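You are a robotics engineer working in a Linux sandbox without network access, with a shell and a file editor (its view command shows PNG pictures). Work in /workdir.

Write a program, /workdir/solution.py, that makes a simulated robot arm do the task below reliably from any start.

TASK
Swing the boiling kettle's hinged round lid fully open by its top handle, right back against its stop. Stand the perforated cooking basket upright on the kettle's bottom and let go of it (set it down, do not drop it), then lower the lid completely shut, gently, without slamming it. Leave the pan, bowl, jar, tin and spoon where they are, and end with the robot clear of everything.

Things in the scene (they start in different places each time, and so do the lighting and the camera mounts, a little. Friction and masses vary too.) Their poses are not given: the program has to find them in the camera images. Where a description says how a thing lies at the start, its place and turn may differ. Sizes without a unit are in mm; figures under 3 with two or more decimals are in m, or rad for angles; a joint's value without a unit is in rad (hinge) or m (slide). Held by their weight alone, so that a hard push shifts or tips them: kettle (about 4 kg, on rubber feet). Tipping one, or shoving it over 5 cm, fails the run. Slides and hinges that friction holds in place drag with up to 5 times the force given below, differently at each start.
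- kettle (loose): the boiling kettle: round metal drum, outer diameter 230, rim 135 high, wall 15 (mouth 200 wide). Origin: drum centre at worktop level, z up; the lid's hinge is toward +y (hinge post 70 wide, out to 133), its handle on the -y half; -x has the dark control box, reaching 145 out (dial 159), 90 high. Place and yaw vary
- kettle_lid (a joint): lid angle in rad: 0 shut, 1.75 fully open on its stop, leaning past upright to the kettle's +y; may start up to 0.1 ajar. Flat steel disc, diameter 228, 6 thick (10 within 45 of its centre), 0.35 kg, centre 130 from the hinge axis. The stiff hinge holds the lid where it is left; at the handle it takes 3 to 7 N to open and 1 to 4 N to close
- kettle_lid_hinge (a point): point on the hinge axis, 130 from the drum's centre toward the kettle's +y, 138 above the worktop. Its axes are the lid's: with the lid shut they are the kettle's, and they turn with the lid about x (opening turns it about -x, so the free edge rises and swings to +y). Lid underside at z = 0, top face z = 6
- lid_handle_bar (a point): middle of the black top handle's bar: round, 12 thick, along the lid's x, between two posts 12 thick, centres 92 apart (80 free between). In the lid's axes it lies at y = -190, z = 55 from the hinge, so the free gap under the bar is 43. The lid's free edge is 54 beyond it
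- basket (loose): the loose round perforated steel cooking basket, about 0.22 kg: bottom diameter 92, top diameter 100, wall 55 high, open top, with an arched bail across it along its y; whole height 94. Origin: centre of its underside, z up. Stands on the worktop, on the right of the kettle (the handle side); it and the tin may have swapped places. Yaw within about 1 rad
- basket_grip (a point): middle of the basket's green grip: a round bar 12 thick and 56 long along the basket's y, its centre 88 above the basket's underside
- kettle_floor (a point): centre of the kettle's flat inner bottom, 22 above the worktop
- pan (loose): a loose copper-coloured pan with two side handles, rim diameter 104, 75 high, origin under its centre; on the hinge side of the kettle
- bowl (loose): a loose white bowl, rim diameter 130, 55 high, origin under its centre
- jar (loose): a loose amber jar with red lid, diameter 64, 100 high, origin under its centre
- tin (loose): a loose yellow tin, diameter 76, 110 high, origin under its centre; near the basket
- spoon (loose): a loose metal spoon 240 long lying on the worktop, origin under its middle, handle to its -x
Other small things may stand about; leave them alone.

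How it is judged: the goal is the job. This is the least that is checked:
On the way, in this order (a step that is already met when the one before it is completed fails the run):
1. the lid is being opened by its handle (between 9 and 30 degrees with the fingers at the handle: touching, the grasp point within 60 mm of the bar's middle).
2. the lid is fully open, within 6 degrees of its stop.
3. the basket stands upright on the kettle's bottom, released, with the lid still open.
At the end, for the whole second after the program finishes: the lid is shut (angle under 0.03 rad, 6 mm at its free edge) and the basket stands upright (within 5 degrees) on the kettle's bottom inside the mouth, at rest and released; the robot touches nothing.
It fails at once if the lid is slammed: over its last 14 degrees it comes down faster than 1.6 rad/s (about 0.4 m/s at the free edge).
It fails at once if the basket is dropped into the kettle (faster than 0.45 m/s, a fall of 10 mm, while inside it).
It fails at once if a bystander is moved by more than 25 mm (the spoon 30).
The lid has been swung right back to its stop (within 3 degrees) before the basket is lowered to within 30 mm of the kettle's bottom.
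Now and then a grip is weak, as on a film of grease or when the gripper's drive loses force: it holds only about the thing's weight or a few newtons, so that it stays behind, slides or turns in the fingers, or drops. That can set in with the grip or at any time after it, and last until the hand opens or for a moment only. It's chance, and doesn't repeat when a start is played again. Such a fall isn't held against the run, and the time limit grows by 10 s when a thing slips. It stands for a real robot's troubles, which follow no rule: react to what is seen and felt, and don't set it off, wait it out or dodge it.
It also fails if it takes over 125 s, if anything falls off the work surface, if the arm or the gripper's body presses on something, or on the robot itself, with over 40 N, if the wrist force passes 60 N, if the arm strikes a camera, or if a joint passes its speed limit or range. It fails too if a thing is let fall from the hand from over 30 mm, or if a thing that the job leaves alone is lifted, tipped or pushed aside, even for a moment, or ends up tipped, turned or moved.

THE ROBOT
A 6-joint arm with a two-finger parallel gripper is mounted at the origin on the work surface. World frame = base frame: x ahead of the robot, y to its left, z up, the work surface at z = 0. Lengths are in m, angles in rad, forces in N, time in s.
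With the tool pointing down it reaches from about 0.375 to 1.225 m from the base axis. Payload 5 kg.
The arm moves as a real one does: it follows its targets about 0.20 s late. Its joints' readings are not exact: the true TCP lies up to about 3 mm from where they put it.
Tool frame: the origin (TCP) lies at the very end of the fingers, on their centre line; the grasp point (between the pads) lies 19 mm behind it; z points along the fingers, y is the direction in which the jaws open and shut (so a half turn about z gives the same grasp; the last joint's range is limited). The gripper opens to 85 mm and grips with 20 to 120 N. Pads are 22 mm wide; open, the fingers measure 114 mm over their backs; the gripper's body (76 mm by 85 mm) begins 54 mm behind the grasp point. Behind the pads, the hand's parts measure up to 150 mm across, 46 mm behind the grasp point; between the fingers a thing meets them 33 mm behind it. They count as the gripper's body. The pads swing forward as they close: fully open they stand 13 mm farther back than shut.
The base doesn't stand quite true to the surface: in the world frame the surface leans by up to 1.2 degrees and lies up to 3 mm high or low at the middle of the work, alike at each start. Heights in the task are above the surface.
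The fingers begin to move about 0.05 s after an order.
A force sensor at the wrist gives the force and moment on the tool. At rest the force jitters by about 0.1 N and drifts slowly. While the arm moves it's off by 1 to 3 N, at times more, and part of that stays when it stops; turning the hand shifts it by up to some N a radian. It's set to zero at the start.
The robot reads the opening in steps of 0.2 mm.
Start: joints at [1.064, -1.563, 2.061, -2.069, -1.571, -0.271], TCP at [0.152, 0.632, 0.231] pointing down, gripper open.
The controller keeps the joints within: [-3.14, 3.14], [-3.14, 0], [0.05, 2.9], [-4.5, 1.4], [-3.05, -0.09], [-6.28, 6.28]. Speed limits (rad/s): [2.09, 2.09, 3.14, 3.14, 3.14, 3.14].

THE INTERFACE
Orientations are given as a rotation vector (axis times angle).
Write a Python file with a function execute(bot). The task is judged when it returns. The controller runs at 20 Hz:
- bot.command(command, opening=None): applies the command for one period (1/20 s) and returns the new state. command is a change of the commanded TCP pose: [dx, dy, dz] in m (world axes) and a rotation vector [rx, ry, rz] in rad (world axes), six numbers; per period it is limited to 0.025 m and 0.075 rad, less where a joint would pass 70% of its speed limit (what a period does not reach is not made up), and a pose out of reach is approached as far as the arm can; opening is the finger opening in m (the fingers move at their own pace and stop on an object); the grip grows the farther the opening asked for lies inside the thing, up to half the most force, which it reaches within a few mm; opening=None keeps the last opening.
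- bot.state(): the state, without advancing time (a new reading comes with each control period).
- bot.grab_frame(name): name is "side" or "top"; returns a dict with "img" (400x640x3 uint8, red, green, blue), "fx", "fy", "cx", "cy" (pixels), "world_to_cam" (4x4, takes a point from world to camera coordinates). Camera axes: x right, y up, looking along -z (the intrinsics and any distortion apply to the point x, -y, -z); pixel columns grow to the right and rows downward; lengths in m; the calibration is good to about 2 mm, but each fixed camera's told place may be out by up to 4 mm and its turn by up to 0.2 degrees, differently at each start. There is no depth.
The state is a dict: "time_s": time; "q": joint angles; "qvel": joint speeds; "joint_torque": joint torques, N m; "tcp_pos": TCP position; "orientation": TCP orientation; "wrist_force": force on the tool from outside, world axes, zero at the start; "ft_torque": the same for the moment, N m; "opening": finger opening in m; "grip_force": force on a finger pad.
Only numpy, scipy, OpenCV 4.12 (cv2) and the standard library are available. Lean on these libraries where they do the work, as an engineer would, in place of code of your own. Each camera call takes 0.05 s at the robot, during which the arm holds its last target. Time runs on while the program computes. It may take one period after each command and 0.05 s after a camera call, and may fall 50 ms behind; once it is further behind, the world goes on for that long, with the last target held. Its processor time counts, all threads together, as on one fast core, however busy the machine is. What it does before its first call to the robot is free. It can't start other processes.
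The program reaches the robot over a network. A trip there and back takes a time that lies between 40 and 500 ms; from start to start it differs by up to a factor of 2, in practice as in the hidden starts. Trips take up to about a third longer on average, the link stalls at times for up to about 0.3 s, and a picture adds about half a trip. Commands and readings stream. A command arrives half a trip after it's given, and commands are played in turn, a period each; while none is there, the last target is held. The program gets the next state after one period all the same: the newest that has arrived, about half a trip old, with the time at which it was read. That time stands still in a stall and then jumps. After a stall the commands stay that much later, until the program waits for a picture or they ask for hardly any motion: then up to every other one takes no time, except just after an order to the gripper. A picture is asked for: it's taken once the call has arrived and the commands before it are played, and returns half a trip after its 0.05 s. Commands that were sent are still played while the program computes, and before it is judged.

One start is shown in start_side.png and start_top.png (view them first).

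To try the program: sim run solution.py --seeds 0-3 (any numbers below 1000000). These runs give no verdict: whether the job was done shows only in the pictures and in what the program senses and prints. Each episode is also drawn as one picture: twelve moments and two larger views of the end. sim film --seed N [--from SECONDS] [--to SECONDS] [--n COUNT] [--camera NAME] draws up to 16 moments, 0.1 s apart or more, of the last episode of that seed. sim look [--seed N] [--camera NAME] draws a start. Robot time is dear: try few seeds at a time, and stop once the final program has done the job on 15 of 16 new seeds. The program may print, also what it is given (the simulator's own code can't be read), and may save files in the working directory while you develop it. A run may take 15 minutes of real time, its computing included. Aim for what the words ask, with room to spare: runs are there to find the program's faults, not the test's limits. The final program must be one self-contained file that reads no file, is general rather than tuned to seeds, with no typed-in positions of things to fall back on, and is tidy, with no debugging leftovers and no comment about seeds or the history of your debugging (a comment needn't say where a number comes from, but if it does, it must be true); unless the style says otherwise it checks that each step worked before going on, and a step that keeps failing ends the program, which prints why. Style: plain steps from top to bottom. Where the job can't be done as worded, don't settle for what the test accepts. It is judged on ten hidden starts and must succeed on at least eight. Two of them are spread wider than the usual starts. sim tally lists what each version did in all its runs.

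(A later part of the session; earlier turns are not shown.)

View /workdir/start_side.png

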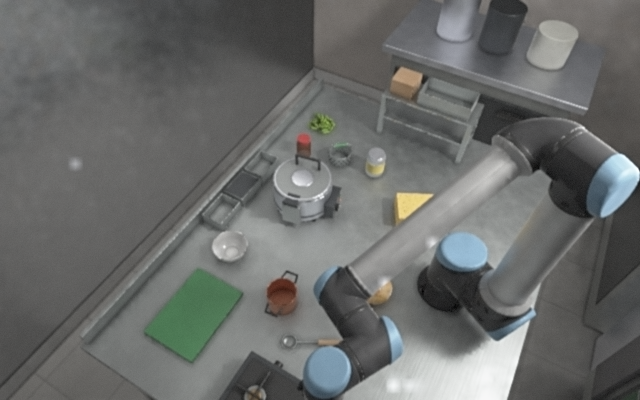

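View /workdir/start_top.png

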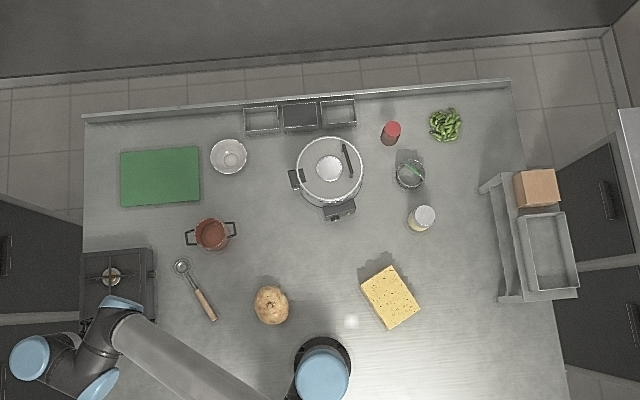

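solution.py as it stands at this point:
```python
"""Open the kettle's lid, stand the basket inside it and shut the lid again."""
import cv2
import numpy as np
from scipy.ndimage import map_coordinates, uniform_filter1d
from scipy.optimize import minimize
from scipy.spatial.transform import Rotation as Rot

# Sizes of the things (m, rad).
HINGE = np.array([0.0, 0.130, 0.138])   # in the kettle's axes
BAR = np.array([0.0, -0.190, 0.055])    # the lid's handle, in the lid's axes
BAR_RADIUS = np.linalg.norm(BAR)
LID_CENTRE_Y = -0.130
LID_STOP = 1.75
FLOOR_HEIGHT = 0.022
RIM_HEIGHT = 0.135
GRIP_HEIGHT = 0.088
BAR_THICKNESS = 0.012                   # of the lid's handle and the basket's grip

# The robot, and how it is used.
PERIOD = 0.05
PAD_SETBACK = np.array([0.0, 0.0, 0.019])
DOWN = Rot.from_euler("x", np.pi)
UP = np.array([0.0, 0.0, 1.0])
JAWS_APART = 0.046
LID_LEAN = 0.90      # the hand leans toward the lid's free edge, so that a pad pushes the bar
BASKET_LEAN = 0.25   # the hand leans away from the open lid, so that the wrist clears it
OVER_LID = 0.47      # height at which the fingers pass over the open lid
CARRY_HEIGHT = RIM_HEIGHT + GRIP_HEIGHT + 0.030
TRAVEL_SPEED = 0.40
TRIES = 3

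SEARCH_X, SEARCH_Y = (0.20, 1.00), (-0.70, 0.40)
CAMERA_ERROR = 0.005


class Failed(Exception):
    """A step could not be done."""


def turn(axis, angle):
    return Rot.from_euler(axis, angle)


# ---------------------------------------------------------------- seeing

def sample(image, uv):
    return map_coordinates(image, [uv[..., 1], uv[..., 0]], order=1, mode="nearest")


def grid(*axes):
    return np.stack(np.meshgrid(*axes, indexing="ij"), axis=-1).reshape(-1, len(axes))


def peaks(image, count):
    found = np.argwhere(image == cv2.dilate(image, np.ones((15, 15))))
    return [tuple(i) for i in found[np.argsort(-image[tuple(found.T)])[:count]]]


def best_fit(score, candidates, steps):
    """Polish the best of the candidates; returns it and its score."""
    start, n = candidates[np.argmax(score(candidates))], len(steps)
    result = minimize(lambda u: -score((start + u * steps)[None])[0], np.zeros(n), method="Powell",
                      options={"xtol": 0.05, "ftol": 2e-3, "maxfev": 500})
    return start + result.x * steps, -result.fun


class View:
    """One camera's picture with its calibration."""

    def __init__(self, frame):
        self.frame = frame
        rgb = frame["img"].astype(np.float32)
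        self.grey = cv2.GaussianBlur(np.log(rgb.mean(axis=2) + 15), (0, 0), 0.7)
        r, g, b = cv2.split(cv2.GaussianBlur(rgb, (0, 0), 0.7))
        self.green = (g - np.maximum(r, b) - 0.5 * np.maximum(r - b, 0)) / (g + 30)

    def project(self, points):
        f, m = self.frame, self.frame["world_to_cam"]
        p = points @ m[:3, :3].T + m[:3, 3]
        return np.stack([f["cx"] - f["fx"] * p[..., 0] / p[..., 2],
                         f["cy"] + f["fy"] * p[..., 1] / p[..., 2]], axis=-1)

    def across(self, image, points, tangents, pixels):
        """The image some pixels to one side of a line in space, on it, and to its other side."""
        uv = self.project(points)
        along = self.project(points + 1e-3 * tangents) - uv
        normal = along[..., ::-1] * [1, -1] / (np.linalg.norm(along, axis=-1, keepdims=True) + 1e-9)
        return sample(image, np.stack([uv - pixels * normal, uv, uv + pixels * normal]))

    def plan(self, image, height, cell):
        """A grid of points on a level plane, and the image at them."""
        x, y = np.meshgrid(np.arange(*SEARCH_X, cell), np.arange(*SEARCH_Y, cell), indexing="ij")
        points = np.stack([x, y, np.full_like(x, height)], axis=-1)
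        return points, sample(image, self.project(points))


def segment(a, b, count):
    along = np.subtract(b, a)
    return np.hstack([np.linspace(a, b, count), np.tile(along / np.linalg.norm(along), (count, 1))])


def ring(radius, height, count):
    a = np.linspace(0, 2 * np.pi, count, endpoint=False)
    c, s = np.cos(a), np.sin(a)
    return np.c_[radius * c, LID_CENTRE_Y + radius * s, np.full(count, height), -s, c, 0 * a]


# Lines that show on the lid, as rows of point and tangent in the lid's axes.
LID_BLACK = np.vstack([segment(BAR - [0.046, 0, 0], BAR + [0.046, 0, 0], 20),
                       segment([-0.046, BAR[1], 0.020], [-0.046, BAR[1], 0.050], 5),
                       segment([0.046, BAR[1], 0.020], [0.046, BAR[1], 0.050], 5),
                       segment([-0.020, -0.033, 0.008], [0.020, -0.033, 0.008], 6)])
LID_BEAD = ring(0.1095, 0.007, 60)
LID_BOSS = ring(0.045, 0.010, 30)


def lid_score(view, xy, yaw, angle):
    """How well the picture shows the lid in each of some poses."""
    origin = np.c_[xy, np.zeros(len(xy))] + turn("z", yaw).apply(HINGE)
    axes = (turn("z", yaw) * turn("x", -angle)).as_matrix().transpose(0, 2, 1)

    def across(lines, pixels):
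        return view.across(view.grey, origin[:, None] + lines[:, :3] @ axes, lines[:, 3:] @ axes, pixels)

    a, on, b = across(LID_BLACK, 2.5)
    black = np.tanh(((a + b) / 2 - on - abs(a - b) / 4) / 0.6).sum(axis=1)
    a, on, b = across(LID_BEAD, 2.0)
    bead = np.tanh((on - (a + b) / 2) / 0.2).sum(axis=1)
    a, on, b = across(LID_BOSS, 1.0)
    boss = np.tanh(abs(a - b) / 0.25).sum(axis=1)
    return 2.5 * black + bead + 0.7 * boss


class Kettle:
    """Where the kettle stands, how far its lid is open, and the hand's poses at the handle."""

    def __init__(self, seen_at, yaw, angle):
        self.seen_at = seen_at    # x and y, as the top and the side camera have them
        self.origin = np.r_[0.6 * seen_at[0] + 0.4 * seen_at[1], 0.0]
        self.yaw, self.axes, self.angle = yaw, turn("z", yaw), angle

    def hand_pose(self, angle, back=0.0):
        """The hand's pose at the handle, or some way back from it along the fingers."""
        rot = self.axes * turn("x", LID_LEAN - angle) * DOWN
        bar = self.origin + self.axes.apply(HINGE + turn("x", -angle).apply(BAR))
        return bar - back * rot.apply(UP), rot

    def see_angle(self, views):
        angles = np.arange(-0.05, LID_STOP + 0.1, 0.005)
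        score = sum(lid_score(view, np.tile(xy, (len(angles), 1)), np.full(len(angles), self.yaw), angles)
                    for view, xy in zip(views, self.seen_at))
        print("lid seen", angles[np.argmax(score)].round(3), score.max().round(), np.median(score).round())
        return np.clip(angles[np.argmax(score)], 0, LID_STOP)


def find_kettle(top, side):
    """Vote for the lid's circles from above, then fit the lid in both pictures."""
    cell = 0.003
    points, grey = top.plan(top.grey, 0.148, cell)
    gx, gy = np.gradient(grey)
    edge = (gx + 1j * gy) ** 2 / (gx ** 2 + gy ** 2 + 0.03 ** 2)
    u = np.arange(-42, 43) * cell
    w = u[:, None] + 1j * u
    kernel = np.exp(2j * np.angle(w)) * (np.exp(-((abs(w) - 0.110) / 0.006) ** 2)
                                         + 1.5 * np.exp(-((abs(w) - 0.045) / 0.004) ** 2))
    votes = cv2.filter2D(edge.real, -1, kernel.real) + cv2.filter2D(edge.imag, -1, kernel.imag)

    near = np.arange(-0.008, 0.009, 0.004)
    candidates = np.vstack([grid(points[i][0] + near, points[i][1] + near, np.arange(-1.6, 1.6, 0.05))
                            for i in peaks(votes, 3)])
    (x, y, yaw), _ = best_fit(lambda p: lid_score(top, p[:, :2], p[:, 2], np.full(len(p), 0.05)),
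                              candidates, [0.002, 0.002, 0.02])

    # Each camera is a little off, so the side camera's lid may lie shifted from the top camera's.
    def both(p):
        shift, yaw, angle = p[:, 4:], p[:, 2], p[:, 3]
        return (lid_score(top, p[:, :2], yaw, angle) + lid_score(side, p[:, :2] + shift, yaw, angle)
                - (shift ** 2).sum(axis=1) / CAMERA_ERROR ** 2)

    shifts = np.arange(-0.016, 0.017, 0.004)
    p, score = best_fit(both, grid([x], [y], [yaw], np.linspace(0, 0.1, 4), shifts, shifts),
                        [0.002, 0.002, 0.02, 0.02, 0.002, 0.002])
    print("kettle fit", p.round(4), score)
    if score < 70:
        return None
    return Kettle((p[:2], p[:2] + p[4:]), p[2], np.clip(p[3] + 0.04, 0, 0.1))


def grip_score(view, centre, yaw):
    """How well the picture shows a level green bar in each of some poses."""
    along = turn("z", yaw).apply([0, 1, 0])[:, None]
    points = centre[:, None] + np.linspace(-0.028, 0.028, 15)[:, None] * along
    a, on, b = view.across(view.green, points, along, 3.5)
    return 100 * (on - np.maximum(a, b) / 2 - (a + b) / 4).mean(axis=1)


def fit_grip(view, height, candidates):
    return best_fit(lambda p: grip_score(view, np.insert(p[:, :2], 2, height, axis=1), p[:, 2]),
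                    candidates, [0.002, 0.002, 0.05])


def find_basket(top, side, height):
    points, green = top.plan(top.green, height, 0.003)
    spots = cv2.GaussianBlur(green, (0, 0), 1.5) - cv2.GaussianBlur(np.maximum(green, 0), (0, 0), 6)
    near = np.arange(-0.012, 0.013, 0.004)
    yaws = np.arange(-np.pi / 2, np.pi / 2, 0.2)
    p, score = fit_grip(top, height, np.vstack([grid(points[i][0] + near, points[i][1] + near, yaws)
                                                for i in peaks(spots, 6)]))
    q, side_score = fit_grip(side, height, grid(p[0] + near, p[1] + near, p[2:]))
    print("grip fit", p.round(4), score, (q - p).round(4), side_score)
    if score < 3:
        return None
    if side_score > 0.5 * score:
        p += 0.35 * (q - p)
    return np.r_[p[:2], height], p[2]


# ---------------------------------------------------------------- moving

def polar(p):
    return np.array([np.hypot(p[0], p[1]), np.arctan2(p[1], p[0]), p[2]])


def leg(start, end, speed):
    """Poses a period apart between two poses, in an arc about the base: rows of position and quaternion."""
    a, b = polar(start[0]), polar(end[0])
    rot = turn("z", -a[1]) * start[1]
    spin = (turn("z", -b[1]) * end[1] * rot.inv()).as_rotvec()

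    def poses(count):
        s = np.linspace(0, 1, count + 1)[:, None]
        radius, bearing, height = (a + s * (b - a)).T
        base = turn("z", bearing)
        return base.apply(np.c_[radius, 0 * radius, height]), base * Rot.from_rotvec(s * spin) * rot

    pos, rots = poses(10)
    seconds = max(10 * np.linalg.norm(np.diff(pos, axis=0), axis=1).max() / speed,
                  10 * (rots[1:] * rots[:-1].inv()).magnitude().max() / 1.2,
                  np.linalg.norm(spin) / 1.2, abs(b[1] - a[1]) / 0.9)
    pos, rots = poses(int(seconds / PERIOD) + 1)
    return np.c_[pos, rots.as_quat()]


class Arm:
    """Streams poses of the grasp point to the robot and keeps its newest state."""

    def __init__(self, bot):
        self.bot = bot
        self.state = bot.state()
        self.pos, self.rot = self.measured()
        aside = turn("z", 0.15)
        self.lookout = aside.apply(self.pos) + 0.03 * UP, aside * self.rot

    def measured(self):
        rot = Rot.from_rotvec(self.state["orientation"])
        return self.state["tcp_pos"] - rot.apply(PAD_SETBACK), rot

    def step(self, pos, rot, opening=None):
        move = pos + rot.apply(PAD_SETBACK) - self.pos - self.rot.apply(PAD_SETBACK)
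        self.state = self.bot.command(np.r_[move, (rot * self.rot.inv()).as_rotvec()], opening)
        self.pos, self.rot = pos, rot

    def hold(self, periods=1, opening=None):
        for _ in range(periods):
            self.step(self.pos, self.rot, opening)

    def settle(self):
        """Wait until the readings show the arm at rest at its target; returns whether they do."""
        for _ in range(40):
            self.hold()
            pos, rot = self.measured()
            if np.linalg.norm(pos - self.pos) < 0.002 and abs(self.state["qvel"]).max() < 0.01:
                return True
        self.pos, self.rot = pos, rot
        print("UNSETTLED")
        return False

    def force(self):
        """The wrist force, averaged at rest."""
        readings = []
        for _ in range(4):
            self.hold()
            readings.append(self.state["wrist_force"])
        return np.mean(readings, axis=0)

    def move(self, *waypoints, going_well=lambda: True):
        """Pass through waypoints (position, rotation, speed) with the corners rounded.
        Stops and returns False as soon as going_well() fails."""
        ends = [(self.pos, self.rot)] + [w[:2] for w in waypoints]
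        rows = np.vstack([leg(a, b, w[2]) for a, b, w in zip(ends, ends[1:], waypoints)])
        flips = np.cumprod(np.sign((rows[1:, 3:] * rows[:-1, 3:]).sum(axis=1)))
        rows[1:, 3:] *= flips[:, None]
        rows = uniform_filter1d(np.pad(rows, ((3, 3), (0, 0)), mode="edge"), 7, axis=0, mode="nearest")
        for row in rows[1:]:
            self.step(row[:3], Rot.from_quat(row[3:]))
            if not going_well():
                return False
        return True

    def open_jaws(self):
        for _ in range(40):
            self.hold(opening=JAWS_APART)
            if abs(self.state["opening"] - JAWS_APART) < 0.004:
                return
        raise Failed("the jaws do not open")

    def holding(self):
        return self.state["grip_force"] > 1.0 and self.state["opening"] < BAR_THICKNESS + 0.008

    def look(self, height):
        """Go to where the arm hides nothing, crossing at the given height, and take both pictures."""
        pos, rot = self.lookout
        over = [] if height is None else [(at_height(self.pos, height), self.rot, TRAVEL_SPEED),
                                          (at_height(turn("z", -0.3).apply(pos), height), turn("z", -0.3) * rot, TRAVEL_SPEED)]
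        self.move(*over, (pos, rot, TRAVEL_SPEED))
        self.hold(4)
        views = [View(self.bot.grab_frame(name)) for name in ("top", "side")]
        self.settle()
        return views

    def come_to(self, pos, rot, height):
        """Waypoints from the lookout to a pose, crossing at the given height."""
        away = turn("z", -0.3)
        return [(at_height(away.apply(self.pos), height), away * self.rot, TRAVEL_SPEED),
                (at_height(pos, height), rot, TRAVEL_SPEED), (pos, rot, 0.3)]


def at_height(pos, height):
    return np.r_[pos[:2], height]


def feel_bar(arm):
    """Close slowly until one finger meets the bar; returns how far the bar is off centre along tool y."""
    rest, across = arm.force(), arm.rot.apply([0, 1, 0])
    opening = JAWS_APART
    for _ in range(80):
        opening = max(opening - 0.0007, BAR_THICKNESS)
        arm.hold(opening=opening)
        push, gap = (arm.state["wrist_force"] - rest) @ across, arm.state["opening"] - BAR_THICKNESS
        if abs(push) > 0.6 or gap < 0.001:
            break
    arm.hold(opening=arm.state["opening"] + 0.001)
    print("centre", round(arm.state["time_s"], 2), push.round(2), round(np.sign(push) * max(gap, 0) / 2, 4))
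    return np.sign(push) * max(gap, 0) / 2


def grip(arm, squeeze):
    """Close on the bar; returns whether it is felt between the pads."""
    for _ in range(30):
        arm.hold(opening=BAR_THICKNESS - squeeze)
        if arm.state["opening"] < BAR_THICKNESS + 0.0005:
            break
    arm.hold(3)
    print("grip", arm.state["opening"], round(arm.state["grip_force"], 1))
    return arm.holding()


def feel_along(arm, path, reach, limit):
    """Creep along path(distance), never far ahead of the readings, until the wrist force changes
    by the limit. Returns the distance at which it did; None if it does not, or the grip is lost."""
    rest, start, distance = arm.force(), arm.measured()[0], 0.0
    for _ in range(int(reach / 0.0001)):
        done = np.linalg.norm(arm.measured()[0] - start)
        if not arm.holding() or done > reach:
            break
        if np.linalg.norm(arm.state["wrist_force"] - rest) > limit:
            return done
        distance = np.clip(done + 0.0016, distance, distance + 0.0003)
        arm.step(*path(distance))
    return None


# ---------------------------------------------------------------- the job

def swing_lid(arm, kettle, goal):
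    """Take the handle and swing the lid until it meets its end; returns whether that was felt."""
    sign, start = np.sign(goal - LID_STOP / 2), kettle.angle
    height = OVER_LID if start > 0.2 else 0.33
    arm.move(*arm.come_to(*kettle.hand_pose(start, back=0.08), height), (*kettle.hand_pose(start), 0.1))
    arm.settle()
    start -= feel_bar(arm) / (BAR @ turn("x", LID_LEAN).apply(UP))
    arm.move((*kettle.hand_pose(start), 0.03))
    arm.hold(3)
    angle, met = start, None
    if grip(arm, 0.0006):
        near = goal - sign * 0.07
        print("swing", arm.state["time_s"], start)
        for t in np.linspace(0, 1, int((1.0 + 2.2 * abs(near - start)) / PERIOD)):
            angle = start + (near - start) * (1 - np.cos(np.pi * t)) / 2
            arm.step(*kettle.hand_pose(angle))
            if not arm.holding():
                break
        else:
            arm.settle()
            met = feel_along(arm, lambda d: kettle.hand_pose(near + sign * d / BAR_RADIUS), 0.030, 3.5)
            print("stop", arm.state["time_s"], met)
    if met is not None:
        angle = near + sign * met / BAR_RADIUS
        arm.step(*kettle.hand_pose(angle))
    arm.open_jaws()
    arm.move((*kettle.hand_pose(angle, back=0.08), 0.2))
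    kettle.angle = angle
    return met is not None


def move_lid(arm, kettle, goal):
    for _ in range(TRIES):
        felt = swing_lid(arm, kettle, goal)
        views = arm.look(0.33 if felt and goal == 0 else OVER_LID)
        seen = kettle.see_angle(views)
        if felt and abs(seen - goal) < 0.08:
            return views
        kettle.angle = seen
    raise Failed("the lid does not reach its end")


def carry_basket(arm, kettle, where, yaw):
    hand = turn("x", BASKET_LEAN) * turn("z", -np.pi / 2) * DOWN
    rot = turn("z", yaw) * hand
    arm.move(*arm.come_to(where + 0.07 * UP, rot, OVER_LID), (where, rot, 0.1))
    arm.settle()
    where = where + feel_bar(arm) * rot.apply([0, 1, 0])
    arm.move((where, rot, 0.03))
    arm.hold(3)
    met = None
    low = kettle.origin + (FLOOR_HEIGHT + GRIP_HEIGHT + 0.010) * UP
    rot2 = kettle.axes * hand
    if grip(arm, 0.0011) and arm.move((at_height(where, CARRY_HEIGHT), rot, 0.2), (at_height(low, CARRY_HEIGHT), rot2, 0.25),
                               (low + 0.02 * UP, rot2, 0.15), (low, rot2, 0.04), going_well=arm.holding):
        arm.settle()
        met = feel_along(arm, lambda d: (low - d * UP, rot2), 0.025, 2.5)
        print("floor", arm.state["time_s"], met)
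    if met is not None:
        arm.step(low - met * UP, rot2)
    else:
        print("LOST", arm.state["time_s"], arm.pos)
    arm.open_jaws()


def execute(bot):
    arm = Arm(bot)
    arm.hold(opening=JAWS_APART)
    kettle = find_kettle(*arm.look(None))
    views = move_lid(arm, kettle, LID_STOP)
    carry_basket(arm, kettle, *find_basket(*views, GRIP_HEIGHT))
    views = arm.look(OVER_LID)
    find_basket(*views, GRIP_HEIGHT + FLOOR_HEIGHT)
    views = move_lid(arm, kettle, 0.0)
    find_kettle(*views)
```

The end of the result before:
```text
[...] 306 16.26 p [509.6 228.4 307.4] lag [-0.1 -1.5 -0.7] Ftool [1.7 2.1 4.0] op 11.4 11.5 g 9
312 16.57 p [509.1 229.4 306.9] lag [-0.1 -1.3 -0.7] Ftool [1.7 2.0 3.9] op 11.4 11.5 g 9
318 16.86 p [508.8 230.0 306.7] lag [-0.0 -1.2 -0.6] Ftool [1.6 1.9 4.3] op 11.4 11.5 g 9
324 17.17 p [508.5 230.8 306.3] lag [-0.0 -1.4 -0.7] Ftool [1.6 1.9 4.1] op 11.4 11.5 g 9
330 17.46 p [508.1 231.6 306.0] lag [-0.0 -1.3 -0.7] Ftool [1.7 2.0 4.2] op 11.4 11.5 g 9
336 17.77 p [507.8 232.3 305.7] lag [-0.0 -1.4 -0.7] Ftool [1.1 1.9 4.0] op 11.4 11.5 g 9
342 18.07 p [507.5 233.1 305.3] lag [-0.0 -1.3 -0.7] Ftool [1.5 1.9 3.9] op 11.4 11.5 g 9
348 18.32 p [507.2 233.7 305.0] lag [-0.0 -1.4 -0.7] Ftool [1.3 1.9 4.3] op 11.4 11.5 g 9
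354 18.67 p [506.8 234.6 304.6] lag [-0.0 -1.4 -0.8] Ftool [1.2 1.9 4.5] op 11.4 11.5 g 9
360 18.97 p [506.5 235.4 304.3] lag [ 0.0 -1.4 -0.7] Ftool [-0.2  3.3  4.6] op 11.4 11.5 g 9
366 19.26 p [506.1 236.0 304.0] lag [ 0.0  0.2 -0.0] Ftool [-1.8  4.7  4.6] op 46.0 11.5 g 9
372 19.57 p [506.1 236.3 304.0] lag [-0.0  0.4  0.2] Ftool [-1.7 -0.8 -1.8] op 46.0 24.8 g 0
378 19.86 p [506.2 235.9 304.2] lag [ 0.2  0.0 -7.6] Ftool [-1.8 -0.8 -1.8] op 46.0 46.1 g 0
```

```bash
cd /workdir; cat > cal.py <<'E'
import solution as S,pickle,numpy as np,io,contextlib,cv2
from solution import *
np.set_printoptions(precision=4,suppress=True,linewidth=200)
D=[];T=[]
for k in range(6):
    _,F=pickle.load(open(f'logs/l{k}.pkl','rb'));V=[View(f[2]) for f in F[-2:]]
    kt=find_kettle(*V);D.append([V,np.r_[kt.seen_at[0],kt.seen_at[1],kt.yaw]])
def setshape(q):
    S.LID_BEAD=ring(q[0],q[1],60);S.LID_BOSS=ring(q[2],q[3],30)
    S.LID_BLACK[-6:]=segment([-.02,q[4],q[5]],[.02,q[4],q[5]],6)
def sc(V,p,a=0): return lid_score(V[0],p[:,:2],p[:,4],a+0*p[:,4])+lid_score(V[1],p[:,2:4],p[:,4],a+0*p[:,4])
q=np.array([.1095,.007,.045,.01,-.033,.008])
for it in range(5):
    setshape(q)
    for d in D: d[1],_=best_fit(lambda p:sc(d[0],p),d[1][None],[.001]*4+[.01])
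    def tot(qq):
        setshape(qq[0]);return [sum(sc(V,p[None])[0] for V,p in D)]
    q,s=best_fit(tot,q[None],[.001]*6);print(q,s)
setshape(q)
for V,p in D:
    print(p);find_kettle(*V)
    for i,v in enumerate(V):
        u=np.arange(-.15,.15,.001);x,y=np.meshgrid(u,u)
        P=turn('z',p[4]).apply(np.c_[x.ravel(),y.ravel(),0*x.ravel()+.144])+np.r_[p[2*i:2*i+2],0]
        uv=v.project(P).reshape(len(u),len(u),2).astype('f4')
        im=cv2.remap(v.frame['img'],uv[...,0],uv[...,1],cv2.INTER_CUBIC);cv2.circle(im,(150,150),114,(0,0,255));cv2.circle(im,(150,150),45,(0,0,255));T.append(im)
cv2.imwrite('pics/z.png',np.vstack([np.hstack(T[::2]),np.hstack(T[1::2])]))
E
python3 cal.py
```

View /workdir/pics/z.png

```text
kettle fit [ 0.5371 -0.0664 -0.4137 -0.044  -0.0071 -0.0026] 179.95291226702147
kettle fit [ 0.5827  0.0599  0.3969 -0.0552  0.004  -0.0127] 147.76220839083962
kettle fit [ 0.5842  0.0575  0.4116 -0.0514  0.0036 -0.0123] 147.77851627446776
kettle fit [ 0.5211  0.0095 -0.3443 -0.055   0.0036 -0.0016] 171.6358146545435
kettle fit [ 0.6395 -0.0087 -0.4014 -0.0364  0.0028  0.0038] 158.11039262806665
kettle fit [ 0.453  -0.0348  0.0691  0.0145 -0.0028 -0.0017] 157.18842293472247
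[ 0.1065  0.0056  0.0413  0.     -0.0351  0.0084] 1154.8765
[ 0.1064  0.0054  0.0415 -0.0001 -0.0357  0.0094] 1173.5458
[ 0.1064  0.0058  0.0415  0.0009 -0.0355  0.0095] 1175.2095
[ 0.1063  0.006   0.0415  0.0008 -0.0355  0.0098] 1175.619
[ 0.1063  0.0061  0.0415  0.0008 -0.0355  0.0098] 1175.7672
[ 0.5363 -0.0674  0.5284 -0.0657 -0.4142]
kettle fit [ 0.5367 -0.0669 -0.4073 -0.0167 -0.0074 -0.    ] 215.36092038403666
[0.5819 0.0587 0.5841 0.0508 0.3996]
kettle fit [ 0.5821  0.0589  0.4007 -0.0114  0.0021 -0.0082] 177.56017427865305
[0.5838 0.0568 0.5853 0.0487 0.4134]
kettle fit [ 0.584   0.0571  0.4121 -0.0143  0.0016 -0.0086] 178.7686166379298
[ 0.5202  0.0076  0.5228  0.0117 -0.3544]
kettle fit [ 0.521   0.0084 -0.3506 -0.0242  0.0023  0.0021] 195.25069522873366
[ 0.6384 -0.0091  0.6407 -0.0023 -0.3973]
kettle fit [ 0.6392 -0.009  -0.3985 -0.0081  0.0018  0.0064] 212.13360220767416
[ 0.45   -0.0334  0.4498 -0.0358  0.0733]
kettle fit [ 0.4501 -0.033   0.071  -0.013   0.     -0.0033] 191.92182312666955
```

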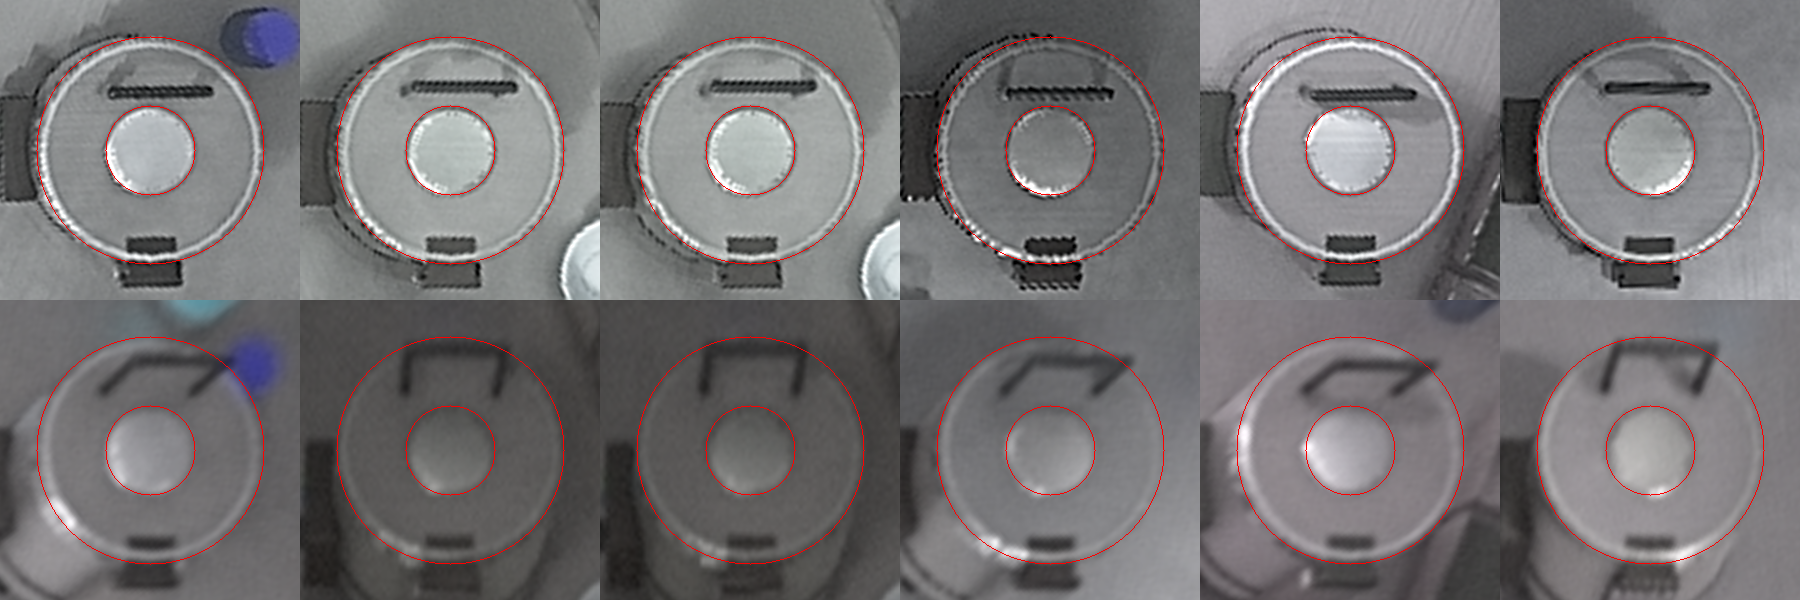

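```bash
cd /workdir; python3 - <<'E'
s=open('solution.py').read()
def rep(a,b):
    global s
    assert s.count(a)==1,a
    s=s.replace(a,b)
def between(a,b,new):
    global s
    s=s[:s.index(a)]+new+s[s.index(b):]
rep('segment([-0.020, -0.033, 0.008], [0.020, -0.033, 0.008], 6)','segment([-0.020, -0.0355, 0.0095], [0.020, -0.0355, 0.0095], 6)')
rep('ring(0.1095, 0.007, 60)','ring(0.1065, 0.006, 60)')
rep('ring(0.045, 0.010, 30)','ring(0.0415, 0.001, 30)')
rep('(abs(w) - 0.110)','(abs(w) - 0.107)');rep('(abs(w) - 0.045)','(abs(w) - 0.042)')
rep('np.clip(p[3] + 0.04, 0, 0.1)','np.clip(p[3] + 0.015, 0, 0.1)')
between('class Kettle:','def find_kettle','''class Kettle:
    """Where the kettle stands, how far its lid is open, and the hand's poses at the handle."""

    def __init__(self, seen_at, yaw, angle):
        self.seen_at = np.array(seen_at)    # x and y, as the top and the side camera have them
        self.yaw, self.axes, self.angle = yaw, turn("z", yaw), angle

    @property
    def origin(self):
        return np.r_[[0.6, 0.4] @ self.seen_at, 0.0]

    def hand_pose(self, angle, back=0.0):
        """The hand's pose at the handle, or some way back from it along the fingers.

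        The bar lies deep in the fingers at a shut lid and nearer their tips at an open one. So it
        always slides along the pushing pad the way in which friction helps, and cannot jam."""
        rot = self.axes * turn("x", LID_LEAN - angle) * DOWN
        bar = self.origin + self.axes.apply(HINGE + turn("x", -angle).apply(BAR))
        return bar - (back + BAR_SLIDE * (angle / LID_STOP - 0.5)) * rot.apply(UP), rot

    def opening_way(self, angle):
        """The direction in which the handle moves as the lid opens."""
        return (self.axes * turn("x", -angle)).apply(np.cross(BAR, [1, 0, 0]) / BAR_RADIUS)

    def update(self, views):
        """Read the lid's angle from the pictures, allowing for a kettle that has been nudged."""
        def score(p):
            return (sum(lid_score(view, xy + p[:, :2], np.full(len(p), self.yaw), p[:, 2])
                        for view, xy in zip(views, self.seen_at))
                    - np.linalg.norm(p[:, :2], axis=1) / 0.001)

        nudges = np.arange(-0.015, 0.016, 0.005)
        coarse = grid(nudges, nudges, np.arange(-0.03, LID_STOP + 0.08, 0.025))
        x, y, angle = coarse[np.argmax(score(coarse))]
        fine = grid([x], [y], angle + np.arange(-0.025, 0.026, 0.005))
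        scores = score(fine)
        print("lid seen", fine[np.argmax(scores)].round(3), scores.max().round())
        self.seen_at += [x, y]
        self.angle = np.clip(fine[np.argmax(scores), 2], 0, LID_STOP)


''')
rep('TRAVEL_SPEED = 0.40','BAR_SLIDE = 0.010\nTRAVEL_SPEED = 0.40')
between('def feel_along','def carry_basket','''def feel_along(arm, path, way, reach, limit):
    """Creep along path(distance), never far ahead of the readings, until the force against the
    motion rises by the limit. Returns the distance covered and whether that happened."""
    rest, start = arm.force(), arm.measured()[0]
    distance, rise = 0.0, [0.0]
    for _ in range(int(reach / 0.0001)):
        done = (arm.measured()[0] - start) @ way
        rise.append((rest - arm.state["wrist_force"]) @ way)
        if min(rise[-2:]) > limit:
            return done, True
        if done > reach:
            break
        distance = np.clip(done + 0.0016, distance, distance + 0.0004)
        arm.step(*path(distance))
    return done, False


# ---------------------------------------------------------------- the job

def turn_lid(arm, kettle, start, end):
    for t in np.linspace(0, 1, int((0.8 + 2.2 * abs(end - start)) / PERIOD)):
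        arm.step(*kettle.hand_pose(start + (end - start) * (1 - np.cos(np.pi * t)) / 2))


def swing_lid(arm, kettle, goal):
    """Take the handle and swing the lid until it meets its end; returns whether that was felt."""
    sign, start = np.sign(goal - LID_STOP / 2), kettle.angle
    height = OVER_LID if start > 0.2 else 0.33
    arm.move(*arm.come_to(*kettle.hand_pose(start, back=0.08), height), (*kettle.hand_pose(start), 0.1))
    arm.settle()
    f0 = arm.force()
    start -= feel_bar(arm) / (BAR @ turn("x", LID_LEAN).apply(UP))
    arm.move((*kettle.hand_pose(start), 0.03))
    arm.hold(3)
    grip(arm, -0.001)
    near = goal - sign * 0.07
    print("swing", arm.state["time_s"], start)
    turn_lid(arm, kettle, start, near)
    arm.settle()
    f1 = arm.state["wrist_force"]
    done, met = feel_along(arm, lambda d: kettle.hand_pose(near + sign * d / BAR_RADIUS),
                           sign * kettle.opening_way(goal), 0.026, 1.6)
    angle = near + sign * done / BAR_RADIUS
    print("stop", arm.state["time_s"], round(angle, 3), met)
    arm.step(*kettle.hand_pose(angle))
    arm.open_jaws()
    print("drag", ((arm.state["wrist_force"] - f1) @ kettle.opening_way(goal)).round(1))
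    arm.move((*kettle.hand_pose(angle, back=0.08), 0.2))
    return met


def move_lid(arm, kettle, goal):
    for _ in range(TRIES):
        felt = swing_lid(arm, kettle, goal)
        views = arm.look(0.33 if felt and goal == 0 else OVER_LID)
        kettle.update(views)
        if felt and abs(kettle.angle - goal) < 0.08:
            return views
    raise Failed("the lid does not reach its end")


''')
rep('''        met = feel_along(arm, lambda d: (low - d * UP, rot2), 0.025, 2.5)
''','''        met, _ = feel_along(arm, lambda d: (low - d * UP, rot2), -UP, 0.025, 2.0)
''')
open('solution.py','w').write(s)
E
python3 -c "
from solution import *
k=Kettle((np.array([.5,0]),)*2,0.2,0)
print((k.hand_pose(.301)[0]-k.hand_pose(.3)[0])/.001/BAR_RADIUS,k.opening_way(.3))"
cat solution.py wrap.txt > dbg.py; sim run dbg.py --seeds 3-6
```

```text
[-0.10329218  0.5095563   0.8497024 ] [-0.10916983  0.53855166  0.83549031]
seed 3: ran (80.55 s, 0.79 s of it while the program computed)
  peaks (forces smoothed over 0.04 s; joint_speed as a share of its limit): {'wrist_N': 28.03, 'joint_speed': 0.38}
  printed:
    kettle fit [ 4.449e-01 -1.650e-02  7.560e-02 -1.300e-03  2.000e-04 -3.900e-03] 196.47398926827037
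    centre 9.74 -1.31 -0.0058
    grip 0.01314 3.8
    swing 12.1167 0.045345433345511076
    stop 22.85 1.762 True
    drag 5.9
    lid seen [0.    0.005 1.725] 90.0
    grip fit [ 0.3901 -0.3117 -1.2733] 9.529831 [-0.0045 -0.0039  0.0414] 7.7604623
    centre 37.58 1.05 0.0063
    grip 0.011340000000000001 17.3
    floor 46.7333 0.007329332388782361
    grip fit [ 0.449  -0.016   0.0875] 9.493213 [ 0.0006 -0.0249  0.3682] 3.3375177
    centre 60.38 -0.75 -0.0006
    grip 0.012960000000000001 0.0
    swing 62.5667 1.7281144024757842
    stop 72.425 0.015 True
    drag -3.1
    lid seen [ 0.    -0.005 -0.015] 190.0
    kettle fit [ 4.451e-01 -1.660e-02  7.380e-02 -1.410e-02 -1.000e-04 -3.500e-03] 194.3525381799912
    log 9 t 78.7333
seed 4: ran (76.85 s, 0.78 s of it while the program computed)
  peaks (forces smoothed over 0.04 s; joint_speed as a share of its limit): {'wrist_N': 25.06, 'joint_speed': 0.38}
  printed:
    kettle fit [ 0.64   -0.0064 -0.3771  0.042   0.0028  0.0044] 211.073153856989
    centre 10.28 -3.44 -0.002
    grip 0.01314 3.9
    swing 12.4833 0.06800522669119438
    stop 22.9333 1.753 True
    drag 4.2
    lid seen [0.   0.   1.73] 63.0
    grip fit [ 0.469  -0.3627 -1.0024] 9.173705 [0.0059 0.0082 0.0191] 7.4429655
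    centre 39.24 -1.41 -0.0004
    grip 0.01386 0.0
    LOST 39.9417 [ 0.47128376 -0.36019703  0.088     ]
    grip fit [ 0.4681 -0.3561 -1.0072] 9.168507 [-0.0016  0.0203  0.0281] 7.2492695
    centre 55.39 -2.56 -0.0021
    grip 0.012960000000000001 2.1
    swing 57.575 1.7414741143844679
    stop 68.55 0.005 True
    drag -3.0
    lid seen [ 0.    0.   -0.02] 214.0
    kettle fit [ 0.6394 -0.0067 -0.3807 -0.0125  0.0022  0.0057] 213.34020569994254
    log 7 t 74.8
seed 5: ran (79.55 s, 0.82 s of it while the program computed)
  peaks (forces smoothed over 0.04 s; joint_speed as a share of its limit): {'wrist_N': 24.14, 'joint_speed': 0.37}
  printed:
    kettle fit [ 0.5831 -0.0458 -0.1878 -0.0027  0.0029  0.001 ] 202.68443590099332
    centre 10.26 -3.04 -0.0008
    grip 0.012960000000000001 0.2
    swing 12.4083 0.01637348186884659
    stop 21.8 1.75 True
    drag 3.7
    lid seen [0.    0.    1.745] 69.0
    grip fit [ 0.5178 -0.3961  0.8496] 8.888934 [-0.0003  0.0039 -0.0335] 8.375135
    centre 36.86 0.24 0.0002
    grip 0.011340000000000001 16.8
    floor 45.5583 0.0073750505491186336
    grip fit [ 0.5864 -0.0438 -0.1977] 7.7587814 [ 0.0015 -0.0006  0.0152] 8.30176
    centre 59.62 1.56 0.0007
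    grip 0.012960000000000001 0.0
    swing 61.775 1.7413938497648815
    stop 71.525 0.009 True
    drag -2.1
    lid seen [ 0.    0.   -0.01] 201.0
    kettle fit [ 0.583  -0.0458 -0.189  -0.0076  0.0029  0.001 ] 201.0421560874692
    log 6 t 77.6667
seed 6: ran (81.28 s, 0.84 s of it while the program computed)
  peaks (forces smoothed over 0.04 s; joint_speed as a share of its limit): {'wrist_N': 24.51, 'joint_speed': 0.38}
  printed:
    kettle fit [ 5.098e-01  5.800e-03 -1.016e-01  9.720e-02  3.200e-03 -1.000e-04] 188.5099232455571
    centre 9.93 -2.77 -0.0038
    grip 0.01314 4.9
    swing 12.1583 0.12081732181182042
    stop 22.9833 1.754 True
    drag 4.3
    lid seen [0.005 0.    1.75 ] 64.0
    grip fit [ 0.5198 -0.2878 -0.4321] 8.736374 [0.0035 0.0022 0.0157] 7.010612
    centre 38.33 1.12 0.0008
    grip 0.011340000000000001 16.9
    floor 47.4333 0.00718097830852113
    grip fit [ 0.5181  0.0074 -0.0815] 8.711537 [ 0.0035 -0.0023  0.0004] 6.924449
    centre 61.42 3.11 0.0013
    grip 0.012960000000000001 0.0
    swing 63.5917 1.742951615449541
    stop 73.0417 0.021 True
    drag -2.5
    lid seen [-0.005  0.     0.005] 172.0
    kettle fit [ 0.5102  0.0065 -0.0874  0.0053  0.0029  0.0011] 188.4608364019128
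    log 8 t 79.3833
seed 3 drawn, picture: /workdir/pics/film_30_3.png
seed 4 drawn, picture: /workdir/pics/film_30_4.png
seed 5 drawn, picture: /workdir/pics/film_30_5.png
seed 6 drawn, picture: /workdir/pics/film_30_6.png
4 run
```

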